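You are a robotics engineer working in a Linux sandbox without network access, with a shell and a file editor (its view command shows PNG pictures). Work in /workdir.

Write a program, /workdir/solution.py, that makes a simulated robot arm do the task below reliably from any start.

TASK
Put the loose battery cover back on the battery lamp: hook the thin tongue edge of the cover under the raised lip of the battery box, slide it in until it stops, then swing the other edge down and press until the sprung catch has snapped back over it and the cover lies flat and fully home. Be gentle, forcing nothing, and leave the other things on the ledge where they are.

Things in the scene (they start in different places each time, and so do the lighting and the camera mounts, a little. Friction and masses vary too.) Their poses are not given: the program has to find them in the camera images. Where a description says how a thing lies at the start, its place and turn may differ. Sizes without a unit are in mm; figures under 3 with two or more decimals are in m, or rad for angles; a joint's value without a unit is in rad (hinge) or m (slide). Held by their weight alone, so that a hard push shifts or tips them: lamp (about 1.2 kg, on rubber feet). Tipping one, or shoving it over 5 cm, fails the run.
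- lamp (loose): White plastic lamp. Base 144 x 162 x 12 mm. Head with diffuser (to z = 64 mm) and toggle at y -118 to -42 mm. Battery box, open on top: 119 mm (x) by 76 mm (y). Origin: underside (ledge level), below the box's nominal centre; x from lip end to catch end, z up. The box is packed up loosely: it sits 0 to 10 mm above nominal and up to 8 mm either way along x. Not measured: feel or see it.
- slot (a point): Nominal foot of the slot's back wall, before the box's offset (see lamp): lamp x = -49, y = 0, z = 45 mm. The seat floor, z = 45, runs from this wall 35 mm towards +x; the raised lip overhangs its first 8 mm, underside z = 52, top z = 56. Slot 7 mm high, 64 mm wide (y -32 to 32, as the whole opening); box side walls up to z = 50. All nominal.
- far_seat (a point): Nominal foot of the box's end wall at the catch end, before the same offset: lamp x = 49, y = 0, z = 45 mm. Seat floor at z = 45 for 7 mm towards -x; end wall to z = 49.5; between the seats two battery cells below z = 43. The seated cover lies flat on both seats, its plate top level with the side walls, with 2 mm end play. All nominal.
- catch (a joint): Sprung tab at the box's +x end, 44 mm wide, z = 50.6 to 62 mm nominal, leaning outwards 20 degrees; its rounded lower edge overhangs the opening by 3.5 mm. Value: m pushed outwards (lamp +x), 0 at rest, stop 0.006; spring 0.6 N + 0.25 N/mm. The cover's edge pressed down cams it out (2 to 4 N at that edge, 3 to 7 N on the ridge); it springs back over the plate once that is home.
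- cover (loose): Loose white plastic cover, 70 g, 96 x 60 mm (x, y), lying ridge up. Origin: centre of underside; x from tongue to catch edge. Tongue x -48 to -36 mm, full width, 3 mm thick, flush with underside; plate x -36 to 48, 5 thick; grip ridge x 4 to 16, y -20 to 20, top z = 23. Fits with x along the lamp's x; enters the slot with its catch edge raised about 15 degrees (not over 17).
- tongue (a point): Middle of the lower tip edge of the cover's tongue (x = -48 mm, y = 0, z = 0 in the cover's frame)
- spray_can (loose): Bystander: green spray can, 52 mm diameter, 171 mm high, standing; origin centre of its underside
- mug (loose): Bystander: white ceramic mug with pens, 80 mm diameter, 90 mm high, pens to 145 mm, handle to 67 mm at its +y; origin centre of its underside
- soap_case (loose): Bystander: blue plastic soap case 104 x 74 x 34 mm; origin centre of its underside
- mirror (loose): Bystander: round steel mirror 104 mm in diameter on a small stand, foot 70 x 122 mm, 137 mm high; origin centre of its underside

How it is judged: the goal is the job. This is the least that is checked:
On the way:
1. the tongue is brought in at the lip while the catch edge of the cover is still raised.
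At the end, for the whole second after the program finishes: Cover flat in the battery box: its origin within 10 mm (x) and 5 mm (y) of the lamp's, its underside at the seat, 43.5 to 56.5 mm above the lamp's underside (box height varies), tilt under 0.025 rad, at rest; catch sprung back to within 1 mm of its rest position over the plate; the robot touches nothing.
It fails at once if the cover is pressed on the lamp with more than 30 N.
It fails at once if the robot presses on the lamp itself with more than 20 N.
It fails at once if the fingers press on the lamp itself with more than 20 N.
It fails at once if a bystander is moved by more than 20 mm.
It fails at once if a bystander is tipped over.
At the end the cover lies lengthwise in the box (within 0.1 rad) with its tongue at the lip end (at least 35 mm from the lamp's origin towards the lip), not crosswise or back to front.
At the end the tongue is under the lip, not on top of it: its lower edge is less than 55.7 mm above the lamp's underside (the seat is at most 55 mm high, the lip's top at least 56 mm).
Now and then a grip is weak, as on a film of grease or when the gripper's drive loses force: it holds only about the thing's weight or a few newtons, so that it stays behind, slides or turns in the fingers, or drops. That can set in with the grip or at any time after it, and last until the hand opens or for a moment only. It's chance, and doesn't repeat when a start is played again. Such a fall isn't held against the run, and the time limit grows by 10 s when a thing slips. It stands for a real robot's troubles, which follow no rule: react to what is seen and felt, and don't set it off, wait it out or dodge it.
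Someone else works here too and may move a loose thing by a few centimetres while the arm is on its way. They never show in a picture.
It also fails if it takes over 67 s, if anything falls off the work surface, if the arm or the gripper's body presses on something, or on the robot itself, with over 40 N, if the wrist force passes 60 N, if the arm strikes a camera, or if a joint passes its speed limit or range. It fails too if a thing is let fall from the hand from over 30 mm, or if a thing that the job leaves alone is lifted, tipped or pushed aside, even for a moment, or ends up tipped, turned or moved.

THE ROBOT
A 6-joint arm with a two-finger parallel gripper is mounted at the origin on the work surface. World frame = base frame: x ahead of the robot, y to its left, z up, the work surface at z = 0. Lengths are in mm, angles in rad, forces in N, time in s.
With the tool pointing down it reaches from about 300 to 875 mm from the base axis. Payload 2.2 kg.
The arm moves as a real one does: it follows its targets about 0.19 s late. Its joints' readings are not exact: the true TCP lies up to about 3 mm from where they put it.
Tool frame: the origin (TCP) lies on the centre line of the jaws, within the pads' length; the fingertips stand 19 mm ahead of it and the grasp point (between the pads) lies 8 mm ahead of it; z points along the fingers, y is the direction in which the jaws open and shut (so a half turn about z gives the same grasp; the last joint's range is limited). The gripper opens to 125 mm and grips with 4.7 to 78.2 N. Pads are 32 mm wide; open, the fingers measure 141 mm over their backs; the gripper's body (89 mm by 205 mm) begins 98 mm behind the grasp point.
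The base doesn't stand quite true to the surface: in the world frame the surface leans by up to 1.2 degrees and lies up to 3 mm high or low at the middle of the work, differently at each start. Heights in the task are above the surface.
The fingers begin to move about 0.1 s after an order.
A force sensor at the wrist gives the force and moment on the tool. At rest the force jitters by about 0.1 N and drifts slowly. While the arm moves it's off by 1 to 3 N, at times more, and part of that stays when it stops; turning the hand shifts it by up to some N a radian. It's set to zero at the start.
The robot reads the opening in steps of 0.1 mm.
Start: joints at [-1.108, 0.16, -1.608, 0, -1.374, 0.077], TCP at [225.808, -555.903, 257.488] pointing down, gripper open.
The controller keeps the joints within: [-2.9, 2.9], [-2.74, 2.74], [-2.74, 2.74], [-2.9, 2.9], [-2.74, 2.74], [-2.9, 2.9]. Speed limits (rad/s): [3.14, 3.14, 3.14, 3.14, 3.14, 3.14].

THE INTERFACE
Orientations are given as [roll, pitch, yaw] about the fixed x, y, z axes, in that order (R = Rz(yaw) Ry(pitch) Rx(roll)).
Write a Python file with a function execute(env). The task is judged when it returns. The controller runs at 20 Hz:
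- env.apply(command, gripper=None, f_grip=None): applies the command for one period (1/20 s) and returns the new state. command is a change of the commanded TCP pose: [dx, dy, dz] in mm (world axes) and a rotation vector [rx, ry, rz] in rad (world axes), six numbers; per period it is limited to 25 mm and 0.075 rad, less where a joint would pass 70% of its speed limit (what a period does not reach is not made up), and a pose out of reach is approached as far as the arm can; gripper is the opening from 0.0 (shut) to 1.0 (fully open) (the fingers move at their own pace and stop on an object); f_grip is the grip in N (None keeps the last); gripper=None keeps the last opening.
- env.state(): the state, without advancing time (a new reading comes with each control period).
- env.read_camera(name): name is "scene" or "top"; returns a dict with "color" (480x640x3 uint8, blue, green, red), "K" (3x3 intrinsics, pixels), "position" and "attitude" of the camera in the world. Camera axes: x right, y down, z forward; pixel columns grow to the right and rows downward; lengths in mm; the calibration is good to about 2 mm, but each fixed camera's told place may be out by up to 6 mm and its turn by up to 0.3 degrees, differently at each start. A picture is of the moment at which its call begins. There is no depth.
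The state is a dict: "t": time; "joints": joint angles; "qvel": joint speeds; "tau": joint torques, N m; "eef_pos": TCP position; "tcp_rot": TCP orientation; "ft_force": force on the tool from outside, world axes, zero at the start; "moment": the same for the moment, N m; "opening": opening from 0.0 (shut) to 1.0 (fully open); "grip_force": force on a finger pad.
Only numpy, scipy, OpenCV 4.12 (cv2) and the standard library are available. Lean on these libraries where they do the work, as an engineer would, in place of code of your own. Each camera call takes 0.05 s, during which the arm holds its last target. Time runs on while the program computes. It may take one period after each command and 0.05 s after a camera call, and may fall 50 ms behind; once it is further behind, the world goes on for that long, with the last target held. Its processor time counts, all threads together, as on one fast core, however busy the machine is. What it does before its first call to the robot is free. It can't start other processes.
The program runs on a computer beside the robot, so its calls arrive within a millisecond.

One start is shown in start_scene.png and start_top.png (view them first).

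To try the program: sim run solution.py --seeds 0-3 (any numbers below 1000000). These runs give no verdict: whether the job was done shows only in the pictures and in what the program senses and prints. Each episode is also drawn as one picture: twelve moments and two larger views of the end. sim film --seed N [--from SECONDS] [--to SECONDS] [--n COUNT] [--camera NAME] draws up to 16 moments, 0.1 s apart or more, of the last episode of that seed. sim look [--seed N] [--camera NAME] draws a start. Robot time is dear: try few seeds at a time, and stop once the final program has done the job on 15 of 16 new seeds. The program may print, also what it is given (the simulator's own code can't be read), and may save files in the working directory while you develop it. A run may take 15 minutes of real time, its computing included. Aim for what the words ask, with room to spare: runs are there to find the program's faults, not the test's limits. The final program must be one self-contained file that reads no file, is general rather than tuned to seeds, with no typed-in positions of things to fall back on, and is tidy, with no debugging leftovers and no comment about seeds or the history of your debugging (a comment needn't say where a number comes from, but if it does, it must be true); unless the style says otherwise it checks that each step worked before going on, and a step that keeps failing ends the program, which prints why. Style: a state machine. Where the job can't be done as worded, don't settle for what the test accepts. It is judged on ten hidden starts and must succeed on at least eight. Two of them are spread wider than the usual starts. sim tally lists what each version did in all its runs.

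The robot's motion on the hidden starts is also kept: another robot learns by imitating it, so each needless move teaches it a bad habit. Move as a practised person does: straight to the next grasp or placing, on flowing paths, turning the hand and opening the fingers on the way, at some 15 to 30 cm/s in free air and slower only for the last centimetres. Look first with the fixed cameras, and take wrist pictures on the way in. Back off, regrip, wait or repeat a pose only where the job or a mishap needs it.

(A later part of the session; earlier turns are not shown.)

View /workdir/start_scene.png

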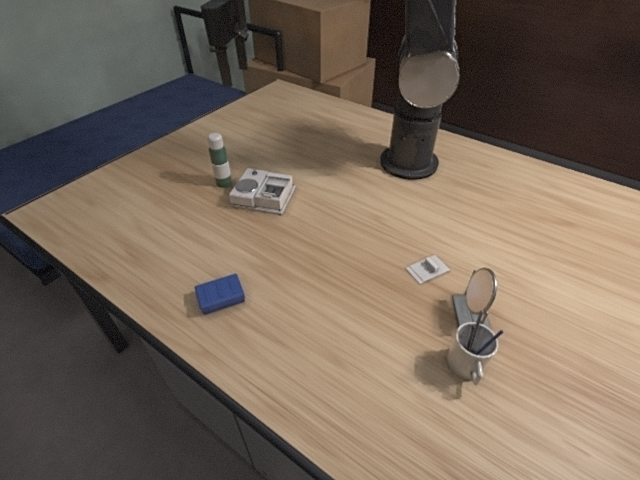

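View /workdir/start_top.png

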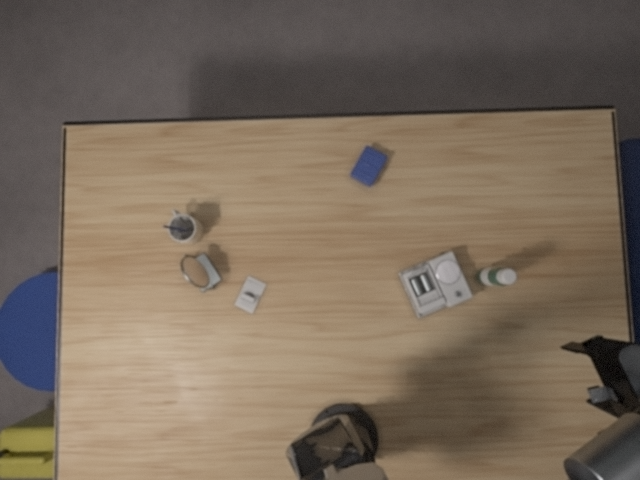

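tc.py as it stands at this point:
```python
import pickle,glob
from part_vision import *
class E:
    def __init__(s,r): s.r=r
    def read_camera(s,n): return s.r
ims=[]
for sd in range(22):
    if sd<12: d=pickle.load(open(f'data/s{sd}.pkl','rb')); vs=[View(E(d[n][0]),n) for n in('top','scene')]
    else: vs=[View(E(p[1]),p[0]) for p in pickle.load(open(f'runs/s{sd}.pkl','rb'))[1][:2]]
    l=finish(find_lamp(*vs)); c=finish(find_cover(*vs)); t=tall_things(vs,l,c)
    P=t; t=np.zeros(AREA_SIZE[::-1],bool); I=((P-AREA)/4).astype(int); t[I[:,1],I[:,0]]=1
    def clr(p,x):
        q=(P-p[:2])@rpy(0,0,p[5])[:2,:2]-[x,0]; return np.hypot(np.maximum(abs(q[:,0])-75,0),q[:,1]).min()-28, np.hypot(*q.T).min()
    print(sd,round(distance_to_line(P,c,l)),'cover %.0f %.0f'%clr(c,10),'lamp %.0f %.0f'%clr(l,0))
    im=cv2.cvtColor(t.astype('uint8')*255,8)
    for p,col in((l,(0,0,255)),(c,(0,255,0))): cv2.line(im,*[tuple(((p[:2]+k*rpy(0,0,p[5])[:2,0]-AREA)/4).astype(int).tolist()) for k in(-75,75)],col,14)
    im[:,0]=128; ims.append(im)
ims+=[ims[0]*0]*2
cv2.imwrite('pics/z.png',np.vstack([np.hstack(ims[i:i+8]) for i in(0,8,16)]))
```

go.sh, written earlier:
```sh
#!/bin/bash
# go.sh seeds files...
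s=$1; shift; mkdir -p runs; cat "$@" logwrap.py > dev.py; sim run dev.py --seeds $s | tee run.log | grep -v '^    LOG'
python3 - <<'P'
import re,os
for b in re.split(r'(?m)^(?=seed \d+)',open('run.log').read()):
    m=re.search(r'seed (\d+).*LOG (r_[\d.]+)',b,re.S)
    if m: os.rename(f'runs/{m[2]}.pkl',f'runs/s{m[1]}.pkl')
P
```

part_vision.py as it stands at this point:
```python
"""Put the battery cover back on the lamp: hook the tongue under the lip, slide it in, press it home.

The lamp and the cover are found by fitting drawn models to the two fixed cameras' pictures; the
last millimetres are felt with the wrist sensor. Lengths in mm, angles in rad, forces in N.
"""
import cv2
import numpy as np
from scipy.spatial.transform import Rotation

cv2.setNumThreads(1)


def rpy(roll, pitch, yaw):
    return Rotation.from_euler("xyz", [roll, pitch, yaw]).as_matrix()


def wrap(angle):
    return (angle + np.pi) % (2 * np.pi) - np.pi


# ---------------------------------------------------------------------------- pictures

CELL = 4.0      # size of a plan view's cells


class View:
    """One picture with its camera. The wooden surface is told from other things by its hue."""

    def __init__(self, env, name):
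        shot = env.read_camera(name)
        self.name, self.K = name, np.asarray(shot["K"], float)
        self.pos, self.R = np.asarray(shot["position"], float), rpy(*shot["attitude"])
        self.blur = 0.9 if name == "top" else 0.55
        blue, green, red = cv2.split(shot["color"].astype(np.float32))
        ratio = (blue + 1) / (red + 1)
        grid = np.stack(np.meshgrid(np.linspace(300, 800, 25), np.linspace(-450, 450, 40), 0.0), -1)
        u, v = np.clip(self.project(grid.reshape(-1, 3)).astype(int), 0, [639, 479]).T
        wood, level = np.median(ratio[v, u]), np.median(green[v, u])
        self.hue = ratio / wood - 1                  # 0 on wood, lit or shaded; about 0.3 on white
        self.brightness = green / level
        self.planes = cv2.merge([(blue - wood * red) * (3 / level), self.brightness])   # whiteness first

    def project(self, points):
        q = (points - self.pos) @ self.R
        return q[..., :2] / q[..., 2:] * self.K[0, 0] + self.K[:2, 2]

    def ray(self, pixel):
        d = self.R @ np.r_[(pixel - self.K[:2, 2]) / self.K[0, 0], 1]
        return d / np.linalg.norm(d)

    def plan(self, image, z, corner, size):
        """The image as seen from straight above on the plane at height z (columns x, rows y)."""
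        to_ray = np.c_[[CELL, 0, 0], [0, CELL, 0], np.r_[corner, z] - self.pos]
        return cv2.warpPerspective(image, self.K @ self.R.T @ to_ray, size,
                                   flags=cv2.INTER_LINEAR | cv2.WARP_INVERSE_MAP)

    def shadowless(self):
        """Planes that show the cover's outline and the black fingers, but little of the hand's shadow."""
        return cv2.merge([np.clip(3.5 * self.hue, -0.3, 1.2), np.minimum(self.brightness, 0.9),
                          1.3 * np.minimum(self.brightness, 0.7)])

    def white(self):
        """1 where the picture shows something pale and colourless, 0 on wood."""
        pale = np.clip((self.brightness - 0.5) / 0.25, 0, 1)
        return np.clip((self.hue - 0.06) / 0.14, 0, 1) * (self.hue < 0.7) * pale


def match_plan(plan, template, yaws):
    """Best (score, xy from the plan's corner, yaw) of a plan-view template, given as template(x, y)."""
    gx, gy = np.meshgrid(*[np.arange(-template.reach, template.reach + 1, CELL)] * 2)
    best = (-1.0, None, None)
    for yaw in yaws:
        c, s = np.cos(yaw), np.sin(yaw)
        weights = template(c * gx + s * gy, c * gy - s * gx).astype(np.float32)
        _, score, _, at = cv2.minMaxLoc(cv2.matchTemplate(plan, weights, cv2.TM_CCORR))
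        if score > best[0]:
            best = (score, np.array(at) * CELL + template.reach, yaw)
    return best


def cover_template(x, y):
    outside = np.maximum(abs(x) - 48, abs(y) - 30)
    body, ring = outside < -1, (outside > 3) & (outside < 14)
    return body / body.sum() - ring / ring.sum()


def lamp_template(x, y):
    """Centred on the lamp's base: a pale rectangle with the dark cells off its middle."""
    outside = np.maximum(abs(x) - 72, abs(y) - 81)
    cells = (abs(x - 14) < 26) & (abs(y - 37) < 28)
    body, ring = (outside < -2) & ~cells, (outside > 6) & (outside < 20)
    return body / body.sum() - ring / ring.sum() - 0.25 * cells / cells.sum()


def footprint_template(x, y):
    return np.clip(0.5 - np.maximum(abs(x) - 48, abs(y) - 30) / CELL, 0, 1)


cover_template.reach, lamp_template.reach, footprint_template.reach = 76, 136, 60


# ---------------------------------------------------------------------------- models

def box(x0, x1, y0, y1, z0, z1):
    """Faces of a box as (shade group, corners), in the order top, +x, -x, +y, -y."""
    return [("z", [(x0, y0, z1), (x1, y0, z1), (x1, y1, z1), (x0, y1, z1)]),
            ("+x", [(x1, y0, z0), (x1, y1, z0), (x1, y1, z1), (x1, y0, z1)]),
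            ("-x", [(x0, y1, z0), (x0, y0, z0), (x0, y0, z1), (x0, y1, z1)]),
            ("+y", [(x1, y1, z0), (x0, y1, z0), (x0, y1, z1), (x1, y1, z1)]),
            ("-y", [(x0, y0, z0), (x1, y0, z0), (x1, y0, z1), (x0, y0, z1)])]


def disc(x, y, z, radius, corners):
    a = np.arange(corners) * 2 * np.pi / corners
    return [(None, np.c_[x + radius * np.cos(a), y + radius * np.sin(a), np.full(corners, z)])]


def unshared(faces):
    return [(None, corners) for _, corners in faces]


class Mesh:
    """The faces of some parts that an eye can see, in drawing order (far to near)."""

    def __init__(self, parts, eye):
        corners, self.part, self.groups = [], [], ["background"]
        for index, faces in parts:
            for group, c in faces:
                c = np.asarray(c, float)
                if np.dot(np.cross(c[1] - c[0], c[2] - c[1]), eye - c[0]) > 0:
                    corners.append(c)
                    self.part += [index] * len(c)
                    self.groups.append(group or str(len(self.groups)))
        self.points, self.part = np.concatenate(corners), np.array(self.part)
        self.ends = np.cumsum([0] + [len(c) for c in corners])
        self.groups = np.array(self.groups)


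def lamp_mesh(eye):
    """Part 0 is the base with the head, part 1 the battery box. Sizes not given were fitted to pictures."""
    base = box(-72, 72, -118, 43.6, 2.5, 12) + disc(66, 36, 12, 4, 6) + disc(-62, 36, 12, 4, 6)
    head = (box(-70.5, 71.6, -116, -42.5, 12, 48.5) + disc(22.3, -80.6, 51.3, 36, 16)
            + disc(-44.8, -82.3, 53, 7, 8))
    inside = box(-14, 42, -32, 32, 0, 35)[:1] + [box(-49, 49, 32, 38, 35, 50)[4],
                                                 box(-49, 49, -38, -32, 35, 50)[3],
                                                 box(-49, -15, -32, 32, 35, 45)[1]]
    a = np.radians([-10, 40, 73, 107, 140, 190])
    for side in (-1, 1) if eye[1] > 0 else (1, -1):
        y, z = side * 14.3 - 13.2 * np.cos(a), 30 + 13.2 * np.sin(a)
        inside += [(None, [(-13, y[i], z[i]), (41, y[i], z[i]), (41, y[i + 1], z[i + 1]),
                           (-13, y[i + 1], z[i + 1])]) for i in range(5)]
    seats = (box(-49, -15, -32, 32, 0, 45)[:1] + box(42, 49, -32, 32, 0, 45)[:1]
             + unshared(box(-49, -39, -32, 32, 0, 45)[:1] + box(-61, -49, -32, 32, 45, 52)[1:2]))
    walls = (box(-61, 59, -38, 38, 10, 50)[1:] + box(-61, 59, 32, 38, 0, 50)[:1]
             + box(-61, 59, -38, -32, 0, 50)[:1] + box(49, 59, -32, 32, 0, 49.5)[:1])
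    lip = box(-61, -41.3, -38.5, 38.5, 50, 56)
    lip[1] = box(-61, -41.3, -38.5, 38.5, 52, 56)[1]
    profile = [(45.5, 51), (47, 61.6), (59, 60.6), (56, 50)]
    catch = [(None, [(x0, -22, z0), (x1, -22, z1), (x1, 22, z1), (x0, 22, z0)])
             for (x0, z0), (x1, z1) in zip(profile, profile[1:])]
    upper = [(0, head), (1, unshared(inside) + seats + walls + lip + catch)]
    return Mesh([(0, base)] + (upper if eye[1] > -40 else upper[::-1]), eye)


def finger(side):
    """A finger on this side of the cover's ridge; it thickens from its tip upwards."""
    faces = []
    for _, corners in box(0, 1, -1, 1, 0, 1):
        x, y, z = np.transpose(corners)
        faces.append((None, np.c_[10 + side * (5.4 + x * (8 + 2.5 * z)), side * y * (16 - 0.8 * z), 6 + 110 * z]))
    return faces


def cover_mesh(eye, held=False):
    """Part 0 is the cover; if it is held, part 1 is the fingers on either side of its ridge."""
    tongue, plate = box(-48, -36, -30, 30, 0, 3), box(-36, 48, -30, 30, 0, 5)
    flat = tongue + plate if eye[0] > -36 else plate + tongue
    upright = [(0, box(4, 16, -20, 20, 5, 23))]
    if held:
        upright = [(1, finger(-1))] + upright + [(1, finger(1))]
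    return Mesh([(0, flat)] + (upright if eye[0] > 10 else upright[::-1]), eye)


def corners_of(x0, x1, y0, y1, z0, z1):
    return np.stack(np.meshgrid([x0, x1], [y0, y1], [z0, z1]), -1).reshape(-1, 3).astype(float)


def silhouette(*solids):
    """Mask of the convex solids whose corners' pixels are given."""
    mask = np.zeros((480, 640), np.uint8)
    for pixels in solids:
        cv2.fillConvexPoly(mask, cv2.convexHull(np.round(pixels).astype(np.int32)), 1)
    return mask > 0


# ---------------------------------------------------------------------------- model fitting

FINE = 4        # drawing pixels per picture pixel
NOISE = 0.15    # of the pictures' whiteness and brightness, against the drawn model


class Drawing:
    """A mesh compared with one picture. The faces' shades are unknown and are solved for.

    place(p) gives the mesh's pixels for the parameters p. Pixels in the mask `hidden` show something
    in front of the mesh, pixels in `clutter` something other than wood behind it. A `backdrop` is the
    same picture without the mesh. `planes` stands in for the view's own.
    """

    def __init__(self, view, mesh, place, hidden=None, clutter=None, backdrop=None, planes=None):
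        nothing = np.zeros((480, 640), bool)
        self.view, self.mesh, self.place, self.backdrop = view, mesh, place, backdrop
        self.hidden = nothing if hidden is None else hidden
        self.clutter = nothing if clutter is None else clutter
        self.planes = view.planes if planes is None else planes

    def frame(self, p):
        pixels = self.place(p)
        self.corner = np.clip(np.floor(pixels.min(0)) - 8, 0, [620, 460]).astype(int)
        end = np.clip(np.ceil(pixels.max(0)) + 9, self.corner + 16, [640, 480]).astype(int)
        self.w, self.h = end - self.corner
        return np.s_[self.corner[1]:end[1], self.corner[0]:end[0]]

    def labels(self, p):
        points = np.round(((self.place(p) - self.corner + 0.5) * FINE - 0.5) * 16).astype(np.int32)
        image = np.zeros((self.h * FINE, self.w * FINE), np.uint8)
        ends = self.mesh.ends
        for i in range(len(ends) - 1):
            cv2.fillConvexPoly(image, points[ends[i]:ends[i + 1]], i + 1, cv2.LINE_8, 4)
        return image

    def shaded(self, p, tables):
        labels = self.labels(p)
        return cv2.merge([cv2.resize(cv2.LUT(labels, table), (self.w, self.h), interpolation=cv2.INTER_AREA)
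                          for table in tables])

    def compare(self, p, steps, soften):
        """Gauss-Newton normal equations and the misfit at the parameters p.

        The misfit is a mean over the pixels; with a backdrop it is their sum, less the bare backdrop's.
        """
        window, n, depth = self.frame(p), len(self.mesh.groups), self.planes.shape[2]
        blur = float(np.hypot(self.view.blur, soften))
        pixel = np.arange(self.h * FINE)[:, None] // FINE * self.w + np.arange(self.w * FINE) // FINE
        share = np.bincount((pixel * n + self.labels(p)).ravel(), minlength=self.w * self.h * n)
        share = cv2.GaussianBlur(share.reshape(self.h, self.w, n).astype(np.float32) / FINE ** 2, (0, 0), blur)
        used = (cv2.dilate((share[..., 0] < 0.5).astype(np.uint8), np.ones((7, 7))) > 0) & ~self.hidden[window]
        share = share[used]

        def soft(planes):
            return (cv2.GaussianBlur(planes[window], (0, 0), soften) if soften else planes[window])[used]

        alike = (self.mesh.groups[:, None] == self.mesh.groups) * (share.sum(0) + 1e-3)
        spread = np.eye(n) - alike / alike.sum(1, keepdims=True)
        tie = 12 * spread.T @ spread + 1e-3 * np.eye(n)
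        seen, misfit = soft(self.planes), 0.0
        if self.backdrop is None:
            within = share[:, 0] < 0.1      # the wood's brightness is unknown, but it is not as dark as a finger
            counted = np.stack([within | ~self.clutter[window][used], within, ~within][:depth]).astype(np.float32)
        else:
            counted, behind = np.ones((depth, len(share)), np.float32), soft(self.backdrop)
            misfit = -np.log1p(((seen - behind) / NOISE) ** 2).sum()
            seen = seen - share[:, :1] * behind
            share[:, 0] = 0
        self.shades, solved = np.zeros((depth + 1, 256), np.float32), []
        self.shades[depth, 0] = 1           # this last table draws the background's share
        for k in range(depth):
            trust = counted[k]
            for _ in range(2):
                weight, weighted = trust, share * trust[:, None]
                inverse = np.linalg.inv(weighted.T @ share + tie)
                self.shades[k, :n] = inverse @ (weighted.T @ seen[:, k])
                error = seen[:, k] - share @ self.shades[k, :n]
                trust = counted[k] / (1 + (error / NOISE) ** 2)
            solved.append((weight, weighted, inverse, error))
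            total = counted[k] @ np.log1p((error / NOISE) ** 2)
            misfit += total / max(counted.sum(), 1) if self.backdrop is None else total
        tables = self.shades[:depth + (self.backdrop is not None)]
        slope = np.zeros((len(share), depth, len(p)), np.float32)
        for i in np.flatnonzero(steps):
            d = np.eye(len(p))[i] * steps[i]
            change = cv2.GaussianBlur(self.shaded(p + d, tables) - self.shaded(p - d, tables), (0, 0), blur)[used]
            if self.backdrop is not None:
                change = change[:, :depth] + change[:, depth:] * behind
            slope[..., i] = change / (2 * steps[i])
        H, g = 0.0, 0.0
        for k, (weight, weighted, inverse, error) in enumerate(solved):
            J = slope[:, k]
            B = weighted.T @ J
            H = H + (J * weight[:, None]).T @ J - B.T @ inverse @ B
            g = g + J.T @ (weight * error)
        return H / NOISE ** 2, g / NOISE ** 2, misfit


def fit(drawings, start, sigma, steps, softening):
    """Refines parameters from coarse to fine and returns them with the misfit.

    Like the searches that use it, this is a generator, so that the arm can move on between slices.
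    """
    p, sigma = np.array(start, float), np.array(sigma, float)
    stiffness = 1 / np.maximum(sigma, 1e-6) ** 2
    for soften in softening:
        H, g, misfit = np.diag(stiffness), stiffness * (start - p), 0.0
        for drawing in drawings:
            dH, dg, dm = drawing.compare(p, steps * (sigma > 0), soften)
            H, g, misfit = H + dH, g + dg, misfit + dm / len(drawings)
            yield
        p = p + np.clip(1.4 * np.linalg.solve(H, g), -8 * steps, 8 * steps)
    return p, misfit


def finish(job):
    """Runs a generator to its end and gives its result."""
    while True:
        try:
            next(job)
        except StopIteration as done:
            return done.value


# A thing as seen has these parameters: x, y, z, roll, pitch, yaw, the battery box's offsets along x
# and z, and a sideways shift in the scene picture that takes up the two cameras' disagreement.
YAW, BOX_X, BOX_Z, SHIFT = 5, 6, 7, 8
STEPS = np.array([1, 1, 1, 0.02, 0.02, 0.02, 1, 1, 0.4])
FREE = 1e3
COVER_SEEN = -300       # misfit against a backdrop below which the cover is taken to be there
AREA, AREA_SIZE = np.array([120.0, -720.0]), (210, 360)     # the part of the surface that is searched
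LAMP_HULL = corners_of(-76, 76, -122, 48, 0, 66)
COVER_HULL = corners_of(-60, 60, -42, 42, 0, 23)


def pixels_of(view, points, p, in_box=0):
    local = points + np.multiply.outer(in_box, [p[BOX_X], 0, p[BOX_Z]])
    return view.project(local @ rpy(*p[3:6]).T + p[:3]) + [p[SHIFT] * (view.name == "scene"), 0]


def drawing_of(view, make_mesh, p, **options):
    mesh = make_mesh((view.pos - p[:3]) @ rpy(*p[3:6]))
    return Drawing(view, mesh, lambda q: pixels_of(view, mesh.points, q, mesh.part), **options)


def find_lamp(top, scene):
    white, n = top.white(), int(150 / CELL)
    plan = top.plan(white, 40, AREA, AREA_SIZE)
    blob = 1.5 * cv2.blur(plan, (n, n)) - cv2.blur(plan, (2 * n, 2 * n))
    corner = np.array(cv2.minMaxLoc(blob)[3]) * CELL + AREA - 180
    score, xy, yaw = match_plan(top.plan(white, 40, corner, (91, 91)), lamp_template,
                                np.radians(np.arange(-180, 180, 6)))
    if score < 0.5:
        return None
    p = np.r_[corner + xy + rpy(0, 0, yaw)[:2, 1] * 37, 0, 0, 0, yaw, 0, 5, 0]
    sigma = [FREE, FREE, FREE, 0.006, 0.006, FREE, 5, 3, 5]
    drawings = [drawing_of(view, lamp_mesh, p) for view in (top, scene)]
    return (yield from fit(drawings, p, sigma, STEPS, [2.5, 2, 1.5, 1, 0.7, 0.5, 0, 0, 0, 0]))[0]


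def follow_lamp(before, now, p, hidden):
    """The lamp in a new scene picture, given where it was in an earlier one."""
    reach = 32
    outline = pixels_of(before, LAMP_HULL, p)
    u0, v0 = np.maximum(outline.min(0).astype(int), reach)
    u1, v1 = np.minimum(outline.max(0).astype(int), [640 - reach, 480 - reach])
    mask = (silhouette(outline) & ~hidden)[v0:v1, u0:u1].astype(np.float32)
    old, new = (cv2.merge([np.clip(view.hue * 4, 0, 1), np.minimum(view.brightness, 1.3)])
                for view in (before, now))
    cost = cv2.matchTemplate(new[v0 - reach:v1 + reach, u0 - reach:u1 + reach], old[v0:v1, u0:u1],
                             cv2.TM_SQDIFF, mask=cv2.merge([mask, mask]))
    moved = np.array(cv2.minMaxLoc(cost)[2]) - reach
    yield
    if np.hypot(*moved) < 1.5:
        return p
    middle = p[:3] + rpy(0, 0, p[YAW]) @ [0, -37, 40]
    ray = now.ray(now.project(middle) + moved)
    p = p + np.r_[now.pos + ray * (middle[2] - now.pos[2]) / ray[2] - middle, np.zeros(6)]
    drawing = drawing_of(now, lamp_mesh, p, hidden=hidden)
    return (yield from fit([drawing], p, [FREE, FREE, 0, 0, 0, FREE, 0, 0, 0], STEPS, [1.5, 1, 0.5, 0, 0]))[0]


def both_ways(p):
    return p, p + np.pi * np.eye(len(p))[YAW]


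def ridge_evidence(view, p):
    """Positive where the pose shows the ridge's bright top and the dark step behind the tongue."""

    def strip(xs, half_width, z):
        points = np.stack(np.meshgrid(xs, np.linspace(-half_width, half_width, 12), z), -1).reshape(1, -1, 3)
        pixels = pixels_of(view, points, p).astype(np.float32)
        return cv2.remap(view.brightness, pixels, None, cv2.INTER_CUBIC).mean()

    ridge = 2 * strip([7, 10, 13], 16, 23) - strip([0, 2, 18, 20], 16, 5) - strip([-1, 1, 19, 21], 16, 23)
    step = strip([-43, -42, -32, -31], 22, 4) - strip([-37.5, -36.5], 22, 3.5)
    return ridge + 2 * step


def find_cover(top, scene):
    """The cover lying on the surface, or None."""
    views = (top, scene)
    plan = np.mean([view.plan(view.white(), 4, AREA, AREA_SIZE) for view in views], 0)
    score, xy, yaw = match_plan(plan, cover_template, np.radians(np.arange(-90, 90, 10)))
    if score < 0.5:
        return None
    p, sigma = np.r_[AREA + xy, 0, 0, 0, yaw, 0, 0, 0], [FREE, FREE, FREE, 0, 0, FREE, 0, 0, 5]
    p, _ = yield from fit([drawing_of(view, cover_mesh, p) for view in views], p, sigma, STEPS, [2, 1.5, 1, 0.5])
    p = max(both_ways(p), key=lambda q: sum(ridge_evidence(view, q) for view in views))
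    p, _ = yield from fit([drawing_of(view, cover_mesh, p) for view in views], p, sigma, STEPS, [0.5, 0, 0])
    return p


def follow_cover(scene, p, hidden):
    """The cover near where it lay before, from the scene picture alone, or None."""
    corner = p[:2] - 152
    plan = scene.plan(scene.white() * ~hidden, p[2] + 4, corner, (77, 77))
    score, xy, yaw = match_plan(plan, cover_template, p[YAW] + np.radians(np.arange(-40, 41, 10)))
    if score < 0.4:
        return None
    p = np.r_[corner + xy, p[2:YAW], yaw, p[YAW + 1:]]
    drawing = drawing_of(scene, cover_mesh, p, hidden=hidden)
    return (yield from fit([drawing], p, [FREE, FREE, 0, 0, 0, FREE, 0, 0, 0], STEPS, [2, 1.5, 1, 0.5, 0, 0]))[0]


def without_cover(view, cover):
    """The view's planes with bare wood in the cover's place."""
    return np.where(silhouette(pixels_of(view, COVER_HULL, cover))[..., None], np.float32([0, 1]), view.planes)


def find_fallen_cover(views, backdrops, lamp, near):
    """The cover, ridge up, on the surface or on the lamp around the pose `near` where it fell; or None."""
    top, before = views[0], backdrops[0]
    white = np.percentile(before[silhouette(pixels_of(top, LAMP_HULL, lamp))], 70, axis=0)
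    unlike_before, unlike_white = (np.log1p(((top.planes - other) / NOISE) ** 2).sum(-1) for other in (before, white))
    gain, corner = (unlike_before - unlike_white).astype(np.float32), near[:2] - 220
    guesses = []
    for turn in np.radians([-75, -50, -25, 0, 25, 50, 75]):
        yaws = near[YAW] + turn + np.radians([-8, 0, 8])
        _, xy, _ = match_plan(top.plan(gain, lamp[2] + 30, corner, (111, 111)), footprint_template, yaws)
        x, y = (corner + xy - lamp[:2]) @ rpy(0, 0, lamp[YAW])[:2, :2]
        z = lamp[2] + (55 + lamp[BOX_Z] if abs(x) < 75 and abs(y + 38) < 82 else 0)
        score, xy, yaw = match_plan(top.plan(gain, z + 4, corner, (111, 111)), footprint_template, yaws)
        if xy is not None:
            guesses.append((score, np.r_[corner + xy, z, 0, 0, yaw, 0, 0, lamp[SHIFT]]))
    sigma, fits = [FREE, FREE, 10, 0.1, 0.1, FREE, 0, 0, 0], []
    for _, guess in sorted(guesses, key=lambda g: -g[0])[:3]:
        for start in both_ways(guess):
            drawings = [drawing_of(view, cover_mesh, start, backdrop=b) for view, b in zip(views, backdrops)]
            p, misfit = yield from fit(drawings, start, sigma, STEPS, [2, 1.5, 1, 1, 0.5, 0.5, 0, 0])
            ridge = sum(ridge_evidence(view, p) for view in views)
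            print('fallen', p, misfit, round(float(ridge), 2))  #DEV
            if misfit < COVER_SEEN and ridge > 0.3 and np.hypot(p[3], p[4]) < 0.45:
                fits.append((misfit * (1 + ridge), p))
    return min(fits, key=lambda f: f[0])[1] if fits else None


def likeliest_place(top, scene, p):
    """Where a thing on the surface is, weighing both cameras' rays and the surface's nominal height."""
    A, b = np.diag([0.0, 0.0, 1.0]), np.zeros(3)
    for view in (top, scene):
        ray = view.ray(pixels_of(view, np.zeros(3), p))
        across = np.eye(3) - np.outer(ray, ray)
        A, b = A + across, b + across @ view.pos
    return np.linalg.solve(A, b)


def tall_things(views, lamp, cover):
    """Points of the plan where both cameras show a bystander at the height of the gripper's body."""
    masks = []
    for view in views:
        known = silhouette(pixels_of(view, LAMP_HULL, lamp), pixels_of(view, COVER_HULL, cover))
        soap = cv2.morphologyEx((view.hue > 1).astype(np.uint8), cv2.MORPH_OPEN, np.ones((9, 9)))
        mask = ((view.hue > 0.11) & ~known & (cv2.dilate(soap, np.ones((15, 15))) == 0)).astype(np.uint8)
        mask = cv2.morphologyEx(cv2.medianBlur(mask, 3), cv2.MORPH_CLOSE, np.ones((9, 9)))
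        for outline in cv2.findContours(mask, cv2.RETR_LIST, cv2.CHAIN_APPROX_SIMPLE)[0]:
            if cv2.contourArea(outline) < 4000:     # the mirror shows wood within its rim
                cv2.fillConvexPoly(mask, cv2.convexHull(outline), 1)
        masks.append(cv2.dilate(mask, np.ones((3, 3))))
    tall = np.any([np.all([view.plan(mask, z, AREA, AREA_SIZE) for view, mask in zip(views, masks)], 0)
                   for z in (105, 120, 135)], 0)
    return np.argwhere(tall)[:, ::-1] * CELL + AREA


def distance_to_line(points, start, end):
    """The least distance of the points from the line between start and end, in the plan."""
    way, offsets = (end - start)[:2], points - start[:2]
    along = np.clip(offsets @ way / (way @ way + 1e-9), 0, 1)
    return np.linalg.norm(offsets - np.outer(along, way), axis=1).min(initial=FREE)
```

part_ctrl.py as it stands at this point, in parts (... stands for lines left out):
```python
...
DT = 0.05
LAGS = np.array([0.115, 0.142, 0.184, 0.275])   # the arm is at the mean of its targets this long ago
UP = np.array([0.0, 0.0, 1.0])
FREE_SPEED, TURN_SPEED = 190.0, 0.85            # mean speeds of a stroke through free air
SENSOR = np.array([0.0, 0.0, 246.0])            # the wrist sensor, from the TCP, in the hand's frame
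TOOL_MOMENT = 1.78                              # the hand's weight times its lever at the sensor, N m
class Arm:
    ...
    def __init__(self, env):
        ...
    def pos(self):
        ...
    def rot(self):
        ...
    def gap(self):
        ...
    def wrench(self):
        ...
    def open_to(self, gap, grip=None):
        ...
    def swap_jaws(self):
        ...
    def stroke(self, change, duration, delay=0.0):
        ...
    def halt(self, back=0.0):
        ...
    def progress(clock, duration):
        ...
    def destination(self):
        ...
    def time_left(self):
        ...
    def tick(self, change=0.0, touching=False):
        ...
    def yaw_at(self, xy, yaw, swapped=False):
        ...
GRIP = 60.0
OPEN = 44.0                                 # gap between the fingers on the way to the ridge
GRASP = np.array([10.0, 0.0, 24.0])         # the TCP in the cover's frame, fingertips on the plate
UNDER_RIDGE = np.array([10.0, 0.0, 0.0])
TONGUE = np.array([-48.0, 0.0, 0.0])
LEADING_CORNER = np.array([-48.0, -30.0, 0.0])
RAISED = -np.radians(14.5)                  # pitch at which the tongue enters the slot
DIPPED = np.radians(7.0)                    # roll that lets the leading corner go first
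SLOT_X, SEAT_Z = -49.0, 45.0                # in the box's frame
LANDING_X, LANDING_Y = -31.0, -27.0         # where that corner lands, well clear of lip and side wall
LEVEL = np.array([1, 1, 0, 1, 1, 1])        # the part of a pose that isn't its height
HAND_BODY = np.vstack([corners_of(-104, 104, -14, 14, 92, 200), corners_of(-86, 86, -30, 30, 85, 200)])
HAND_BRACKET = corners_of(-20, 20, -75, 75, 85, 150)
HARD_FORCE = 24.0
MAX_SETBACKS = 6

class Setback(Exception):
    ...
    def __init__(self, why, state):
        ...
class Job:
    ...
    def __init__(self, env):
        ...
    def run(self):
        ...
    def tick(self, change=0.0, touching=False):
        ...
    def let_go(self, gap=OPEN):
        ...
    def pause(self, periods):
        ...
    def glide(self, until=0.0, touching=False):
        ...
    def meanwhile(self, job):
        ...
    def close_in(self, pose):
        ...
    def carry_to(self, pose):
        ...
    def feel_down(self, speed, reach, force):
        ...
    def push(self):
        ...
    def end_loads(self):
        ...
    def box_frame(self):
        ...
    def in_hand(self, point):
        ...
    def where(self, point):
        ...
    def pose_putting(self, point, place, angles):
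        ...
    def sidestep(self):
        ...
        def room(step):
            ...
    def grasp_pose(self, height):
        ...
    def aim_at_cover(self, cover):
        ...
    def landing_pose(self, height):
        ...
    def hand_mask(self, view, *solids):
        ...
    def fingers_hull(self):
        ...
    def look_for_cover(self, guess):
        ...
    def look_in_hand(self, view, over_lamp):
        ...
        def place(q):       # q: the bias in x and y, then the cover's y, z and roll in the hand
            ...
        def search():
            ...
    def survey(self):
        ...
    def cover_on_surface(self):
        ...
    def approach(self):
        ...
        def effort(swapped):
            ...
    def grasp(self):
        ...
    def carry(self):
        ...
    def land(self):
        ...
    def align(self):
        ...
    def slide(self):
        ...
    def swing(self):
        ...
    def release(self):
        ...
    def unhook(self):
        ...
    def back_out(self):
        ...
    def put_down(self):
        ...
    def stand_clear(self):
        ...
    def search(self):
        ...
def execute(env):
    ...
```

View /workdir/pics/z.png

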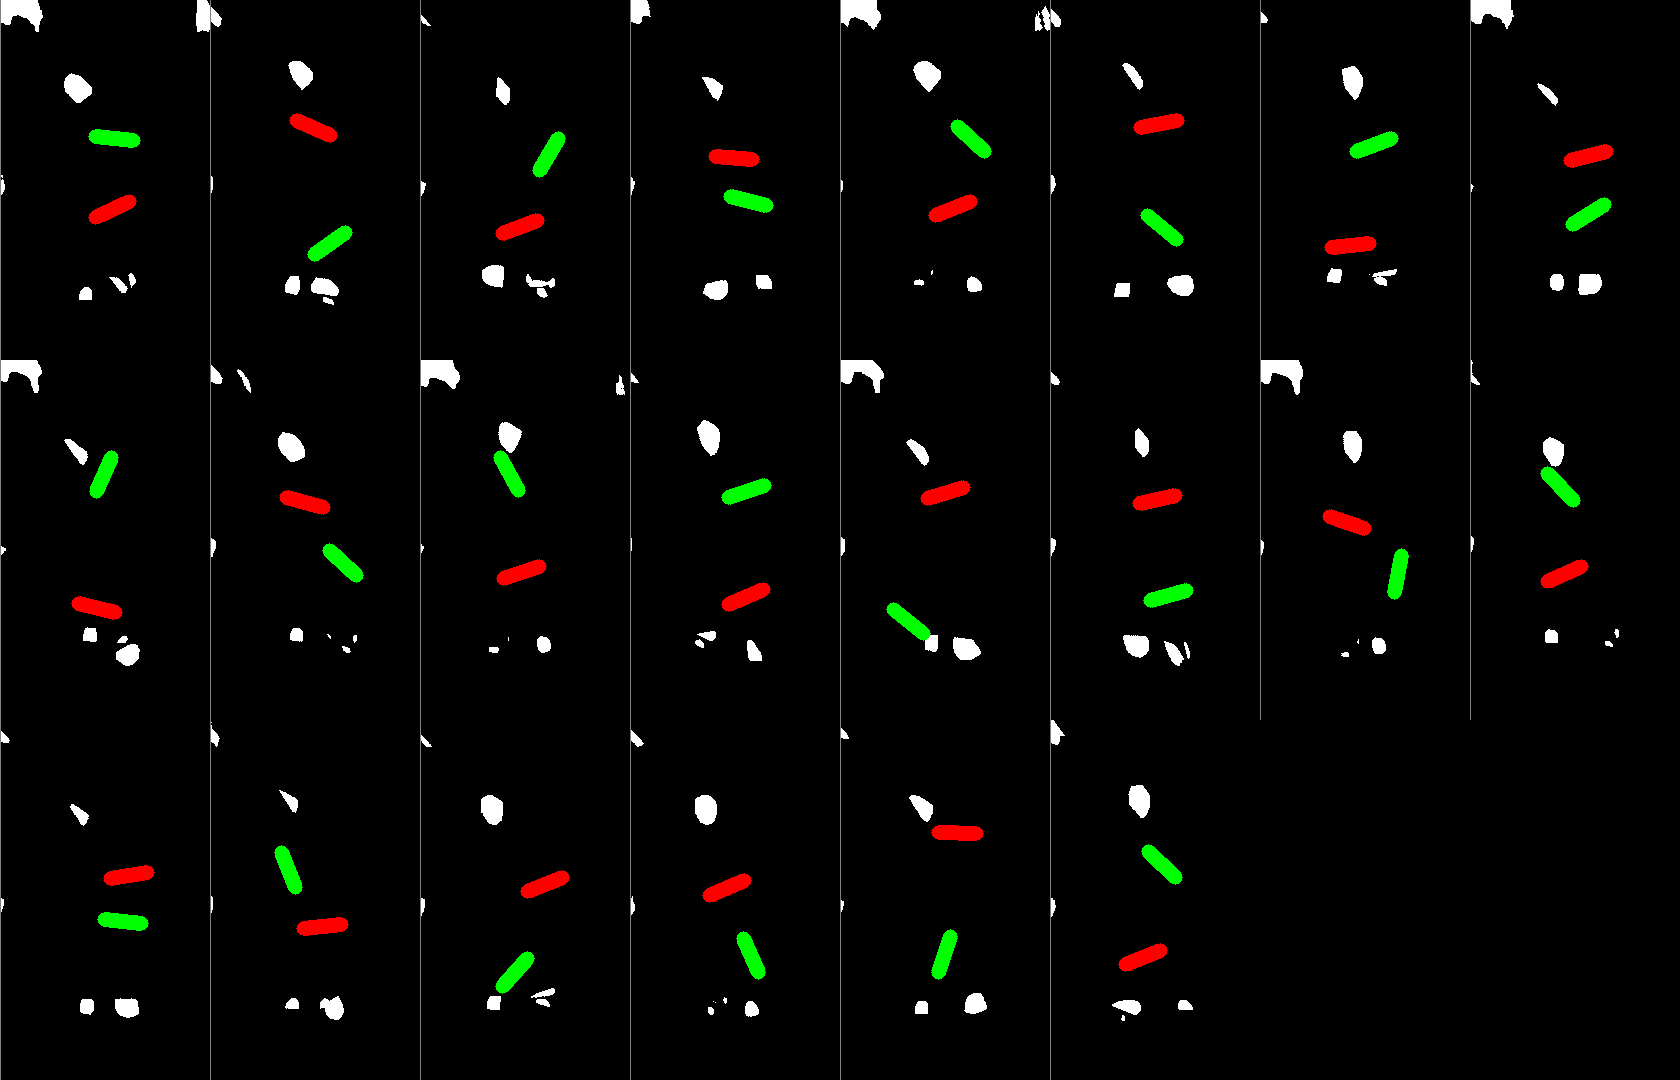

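```bash
cd /workdir; python3 - <<'E'
s=open('part_vision.py').read()
s=s.replace("""        mask = ((view.hue > 0.11) & ~known & (cv2.dilate(soap, np.ones((15, 15))) == 0)).astype(np.uint8)
        mask = cv2.morphologyEx(cv2.medianBlur(mask, 3), cv2.MORPH_CLOSE, np.ones((9, 9)))
""","""        thin = abs(view.brightness - cv2.medianBlur(view.brightness, 5)) > 0.16
        mask = ((view.hue > 0.12) | thin) & ~known & (cv2.dilate(soap, np.ones((15, 15))) == 0)
        mask = cv2.morphologyEx(mask.astype(np.uint8), cv2.MORPH_CLOSE, np.ones((11, 11)))
""").replace("COVER_SEEN = -300","COVER_SEEN = -150")
open('part_vision.py','w').write(s)
s=open('part_ctrl.py').read()
s=s.replace("-31.0, -27.0","-31.0, -28.0")
open('part_ctrl.py','w').write(s)
E
OPENBLAS_NUM_THREADS=1 python3 tc.py | tr '\n' ';'
cat > part_walls.py <<'E'

def _walls(self):
    arm=self.arm; o,ax=self.box_frame(); self.tick(0.8*RISE,True); self.pause(8); y0=self.where(TONGUE)@ax[:,1]; out=[]
    for sg in (1,-1):
        m0=arm.wrench[3:]@ax[:,0]
        for i in range(70):
            y=self.where(TONGUE)@ax[:,1]; self.tick(np.r_[ax[:,1]*sg*.2,0,0,0],True)
            if -sg*(arm.wrench[3:]@ax[:,0]-m0)>.2: break
        out.append(y-y0); arm.pose[:3]-=ax[:,1]*sg*2; self.pause(8)
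    print('WALLS',np.array(out)); return None
Job.slide=_walls
E
./go.sh 25,26 part_vision.py part_ctrl.py part_dbg.py part_walls.py | grep -i -E "seed|wall"; ./go.sh 27-32 part_vision.py part_ctrl.py part_dbg.py part_drop.py | grep -v -E "drawn|^    (L|C) "
```

View /workdir/pics/z.png

```text
0 199 cover 128 206 lamp 197 245;1 141 cover 59 134 lamp 100 163;2 172 cover 221 262 lamp 99 172;3 241 cover 243 290 lamp 200 241;4 258 cover 165 268 lamp 191 260;5 162 cover 123 209 lamp 128 162;6 102 cover 172 200 lamp 55 102;7 238 cover 176 243 lamp 195 242;8 81 cover 60 89 lamp 53 81;9 173 cover 216 295 lamp 120 173;10 88 cover 8 80 lamp 205 259;11 171 cover 155 195 lamp 89 171;12 86 cover -6 96 lamp 104 140;13 181 cover 113 180 lamp 152 181;14 244 cover 151 254 lamp 210 244;15 88 cover 8 79 lamp 161 227;16 270 cover 273 310 lamp 207 270;17 229 cover 145 238 lamp 240 268;18 111 cover 21 114 lamp 269 310;19 182 cover 82 173 lamp 237 267;20 127 cover 87 175 lamp 36 127;21 170 cover 105 196 lamp 108 170;seed 25: ran (14.51 s, 0.26 s of it while the program computed)
    wall [-36.07 -36.97  45.69]
    WALLS [ 2.35 -1.64]
seed 26: ran (15.53 s, 0.33 s of it while the program computed)
    wall [-26.89 -31.88  46.2 ]
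    WALLS [ 1.85 -2.27]
seed 25 drawn, picture: /workdir/pics/film_42_25.png
seed 26 drawn, picture: /workdir/pics/film_42_26.png
seed 27: ran (14.97 s, 0.57 s of it while the program computed)
  peaks (forces smoothed over 0.04 s; joint_speed as a share of its limit): {'wrist_N': 10.58, 'joint_speed': 0.66}; upsets: ['cover was moved 32 mm at 3.6 s']
  printed:
    C2 [-26.67  18.24   0.     0.     0.     0.01   0.     0.     0.  ]
    touch [-0.06  0.2   4.17] 0
    hand [-1.42  1.16 -3.16 -0.64  0.  ] [ 1.08  2.65 -9.23 -7.62  0.07] 0.432 0.411
    hand [-1.65  5.11 -3.16 -0.64  0.  ] [-1.7   5.39  0.7   0.45 -0.16] 0.447 0.430
    DROP 4 10.3167
    10.6 s, land: induced drop
    found None
    fallen [ 336.68 -170.36   29.84   -0.27    0.1    -0.31    0.      0.      2.3 ] -1338.1808 -0.03
    fallen [ 338.41 -172.52   31.58    0.22    0.03    2.89    0.      0.      2.3 ] -1333.7928 0.03
    fallen [ 336.53 -172.42   27.08   -0.1     0.06   -0.4     0.      0.      2.3 ] -1334.9276 -0.04
    fallen [ 339.05 -172.04   26.59    0.13   -0.05    2.76    0.      0.      2.3 ] -1300.0397 -0.04
    fallen [ 336.16 -176.02   19.45   -0.1     0.08    0.1     0.      0.      2.3 ] -1314.5979 -0.02
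    fallen [ 335.71 -177.89   19.72    0.06   -0.08    3.24    0.      0.      2.3 ] -1320.7036 -0.13
    13.3 s, search: the cover isn't to be seen lying ridge up
    Stopped: the cover is not on.
seed 28: ran (32.26 s, 0.66 s of it while the program computed)
  peaks (forces smoothed over 0.04 s; joint_speed as a share of its limit): {'wrist_N': 11.27, 'joint_speed': 0.45}
  printed:
    touch [-0.12  0.23  1.49] 6
    hand [ 1.24  1.04 -3.72 -1.07  0.  ] [ 2.69  3.29 -3.54 -2.34 -0.2 ] 0.561 0.584
    DROP 0 6.425
    6.7 s, carry: induced drop
    found None
    fallen [611.6   73.72  51.48  -0.12  -0.12  -0.58   0.     0.     0.24] -1036.3342 1.11
    fallen [610.44  74.97  54.44  -0.01   0.15   2.54   0.     0.     0.24] -822.53125 -0.22
    fallen [611.08  72.62  53.94  -0.25  -0.11  -0.56   0.     0.     0.24] -1058.2354 1.16
    fallen [610.81  74.92  53.43  -0.08   0.18   2.55   0.     0.     0.24] -823.30164 -0.21
    fallen [590.12  74.06  44.38   0.06  -0.28   0.84   0.     0.     0.24] -547.9622 -0.06
    fallen [587.18  72.57  44.95  -0.04   0.22   4.08   0.     0.     0.24] -610.07245 -0.43
    touch [ 0.1  -0.17  3.87] 0
    found [ 452.7  -244.4    -2.94    0.      0.      0.2     0.      0.      0.63]
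    touch [-0.03  0.28  0.42] 0
    hand [ 1.23  0.67 -2.89 -0.58  0.  ] [ 2.72  3.97 -2.26 -1.92 -0.23] 0.523 0.583
    hand [ 3.26 -4.87 -2.89 -0.58  0.  ] [ 3.05 -5.43 -4.43  2.53 -0.3 ] 0.255 0.247
    land [0.49 0.02 4.67]
    wall [-33.74 -35.25  45.37]
    slot [-3.49 -2.65 -0.2 ]
    home 50 pitch 0.027 proud 0.6 [1.41 7.72] [ 1.35  1.11 -9.13]
    check -1185.2888
    30.9 s: the cover is home.
seed 29: ran (34.47 s, 0.52 s of it while the program computed)
  peaks (forces smoothed over 0.04 s; joint_speed as a share of its limit): {'wrist_N': 9.0, 'joint_speed': 0.24}
  printed:
    touch [0.1  0.31 4.56] 0
    hand [ 3.49  0.    1.04 -0.5   0.  ] [ 5.13  1.41 -1.61 -4.06  0.07] 0.401 0.390
    hand [ 2.65 -1.3   1.04 -0.5   0.  ] [ 2.95 -1.62  5.16 -0.11 -0.26] 0.426 0.405
    DROP 4 8.2083
    8.5 s, land: induced drop
    found None
    fallen [602.63 268.98  53.11   0.03  -0.21  -0.24   0.     0.    -2.47] -1637.9608 0.98
    fallen [611.08 266.5   45.13  -0.1    0.31   2.86   0.     0.    -2.47] -1376.1879 0.83
    fallen [602.73 269.12  53.39   0.03  -0.21  -0.25   0.     0.    -2.47] -1642.7543 0.98
    fallen [603.22 270.24  56.4    0.01   0.31   2.93   0.     0.    -2.47] -1260.9023 0.16
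    fallen [602.58 268.73  52.72   0.01  -0.22  -0.24   0.     0.    -2.47] -1639.7537 0.98
    fallen [613.27 266.06  47.65  -0.08   0.32   2.87   0.     0.    -2.47] -1443.164 0.86
    touch [ 0.38 -1.02  2.44] 0
    found [511.86 -76.66  -0.33   0.     0.    -1.73   0.     0.    -2.05]
    touch [-0.07  0.27 -0.13] 0
    hand [ 3.18 -0.46 -0.09 -0.69  0.  ] [ 10.59   5.68  -3.63 -10.96   0.08] 0.418 0.408
    hand [ 2.47 -1.83 -0.09 -0.69  0.  ] [ 2.88 -1.81  4.18  0.11 -0.29] 0.416 0.413
    land [ 0.44 -0.16  4.  ]
    wall [-33.86 -32.69  45.27]
    slot [-4.03 -0.72 -0.03]
    home 53 pitch 0.020 proud -0.2 [2.21 8.01] [ -0.18   0.85 -10.23]
    check -1471.145
    33.1 s: the cover is home.
seed 30: ran (12.75 s, 0.55 s of it while the program computed)
  peaks (forces smoothed over 0.04 s; joint_speed as a share of its limit): {'wrist_N': 7.56, 'joint_speed': 0.28}
  printed:
    touch [-0.14  0.21  2.06] 0
    hand [ 3.99  0.48  2.07 -0.58  0.  ] [ 4.36  1.15  1.5  -0.82  0.01] 0.278 0.270
    DROP 0 8.2083
    8.5 s, carry: induced drop
    found None
    fallen [267.85 234.27  23.83   0.08   0.08   0.14   0.     0.     1.51] -1531.8722 0.05
    fallen [269.57 235.58  16.51  -0.21  -0.05   3.27   0.     0.     1.51] -1488.1638 0.09
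    fallen [269.39 235.09  18.26   0.18   0.05   0.19   0.     0.     1.51] -1489.3881 0.08
    fallen [270.42 235.02  21.29  -0.14  -0.04   3.29   0.     0.     1.51] -1494.4945 0.07
    fallen [267.72 236.23  20.33   0.11   0.21  -0.06   0.     0.     1.51] -1500.2625 -0.0
    fallen [267.39 238.65   9.99  -0.09  -0.09   3.14   0.     0.     1.51] -1497.7786 0.09
    11.1 s, search: the cover isn't to be seen lying ridge up
    Stopped: the cover is not on.
seed 31: ran (36.13 s, 0.58 s of it while the program computed)
  peaks (forces smoothed over 0.04 s; joint_speed as a share of its limit): {'wrist_N': 10.07, 'joint_speed': 0.21}; upsets: ['cover was moved 18 mm at 4.2 s']
  printed:
    C2 [-0.37 17.56  0.    0.    0.    0.    0.    0.    0.  ]
    touch [-0.15  0.09  0.42] 0
    hand [-4.42 -2.93  0.42 -0.68  0.  ] [-3.8   0.25  3.49 -5.63  0.  ] 0.265 0.235
    hand [-6.35 -5.23  0.42 -0.68  0.  ] [-5.66 -4.77  2.76 -0.48 -0.23] 0.231 0.232
    DROP 1 9.8
    10.1 s, land: induced drop
    found None
    fallen [ 604.4  -144.97   72.55    0.01   -0.17    0.1     0.      0.      0.08] -1328.8955 0.54
    fallen [ 606.15 -143.66   75.35    0.01    0.31    3.29    0.      0.      0.08] -1208.468 0.11
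    fallen [ 604.5  -144.8    72.8     0.01   -0.17    0.1     0.      0.      0.08] -1330.4603 0.55
    fallen [ 605.27 -143.42   76.86    0.      0.26    3.29    0.      0.      0.08] -1211.1482 0.09
    fallen [ 603.95 -144.64   73.7     0.02   -0.14    0.09    0.      0.      0.08] -1329.2522 0.51
    fallen [ 604.58 -142.99   79.58    0.01    0.2     3.27    0.      0.      0.08] -1214.8398 0.02
    touch [-0.15 -0.44  2.37] 0
    found [620.74 221.59  14.39   0.     0.     0.8    0.     0.     0.48]
    touch [ 0.04 -0.32 -0.32] 0
    hand [-4.49 -3.11  1.46 -0.45  0.  ] [-2.38 -1.14  3.11 -5.58 -0.01] 0.279 0.244
    hand [-6.67 -5.03  1.46 -0.45  0.  ] [-6.05 -4.38  3.65 -1.09 -0.17] 0.235 0.227
    land [-0.11 -0.36  0.2 ]
    wall [-31.02 -32.91  47.21]
    slot [-1.38  0.16  0.82]
    home 48 pitch 0.020 proud 0.7 [1.6  6.88] [ 0.94 -1.28 -8.47]
    check -682.4078
    34.8 s: the cover is home.
seed 32: ran (35.6 s, 0.5 s of it while the program computed)
  peaks (forces smoothed over 0.04 s; joint_speed as a share of its limit): {'wrist_N': 9.82, 'joint_speed': 0.21}
  printed:
    touch [-0.12  0.05 -0.95] 0
    hand [ 2.48 -8.63 -3.27 -0.4   0.  ] [ 2.97 -9.53 -4.45 -0.53  0.02] 0.210 0.211
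    hand [ 3.69 -9.6  -3.27 -0.4   0.  ] [ 4.25 -9.65 -0.95  0.46 -0.28] 0.450 0.450
    DROP 4 9.9167
    10.2 s, land: induced drop
    found None
    fallen [627.39 -39.64  68.71  -0.03  -0.22  -0.15   0.     0.    -2.52] -1446.1904 0.81
    fallen [628.21 -38.32  70.34   0.03   0.36   3.     0.     0.    -2.52] -1215.5986 0.15
    fallen [627.24 -40.16  68.57  -0.04  -0.22  -0.15   0.     0.    -2.52] -1438.7633 0.81
    fallen [627.86 -39.27  69.92   0.04   0.35   3.01   0.     0.    -2.52] -1212.4816 0.15
    fallen [627.35 -39.19  69.45  -0.02  -0.21  -0.16   0.     0.    -2.52] -1441.5853 0.82
    fallen [629.88 -39.67  69.96   0.15   0.47   3.01   0.     0.    -2.52] -1209.0524 0.17
    touch [-0.07 -0.66  1.16] 0
    found [602.16 238.18  11.65   0.     0.     0.45   0.     0.    -3.15]
    touch [-0.07 -0.3   0.36] 0
    hand [  3.21 -10.34   2.28  -0.45   0.  ] [  3.02 -10.07   2.48  -0.44   0.02] 0.213 0.213
    hand [  3.48 -10.19   2.28  -0.45   0.  ] [ 4.1  -9.57  1.75  0.22 -0.24] 0.456 0.442
    land [ 0.02 -0.21 -0.19]
    wall [-32.14 -32.63  45.65]
    slot [-2.13  0.46  0.47]
    home 49 pitch 0.019 proud 0.1 [1.61 7.26] [ 1.72 -0.14 -8.87]
    check -814.8438
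    34.2 s: the cover is home.
6 run
```

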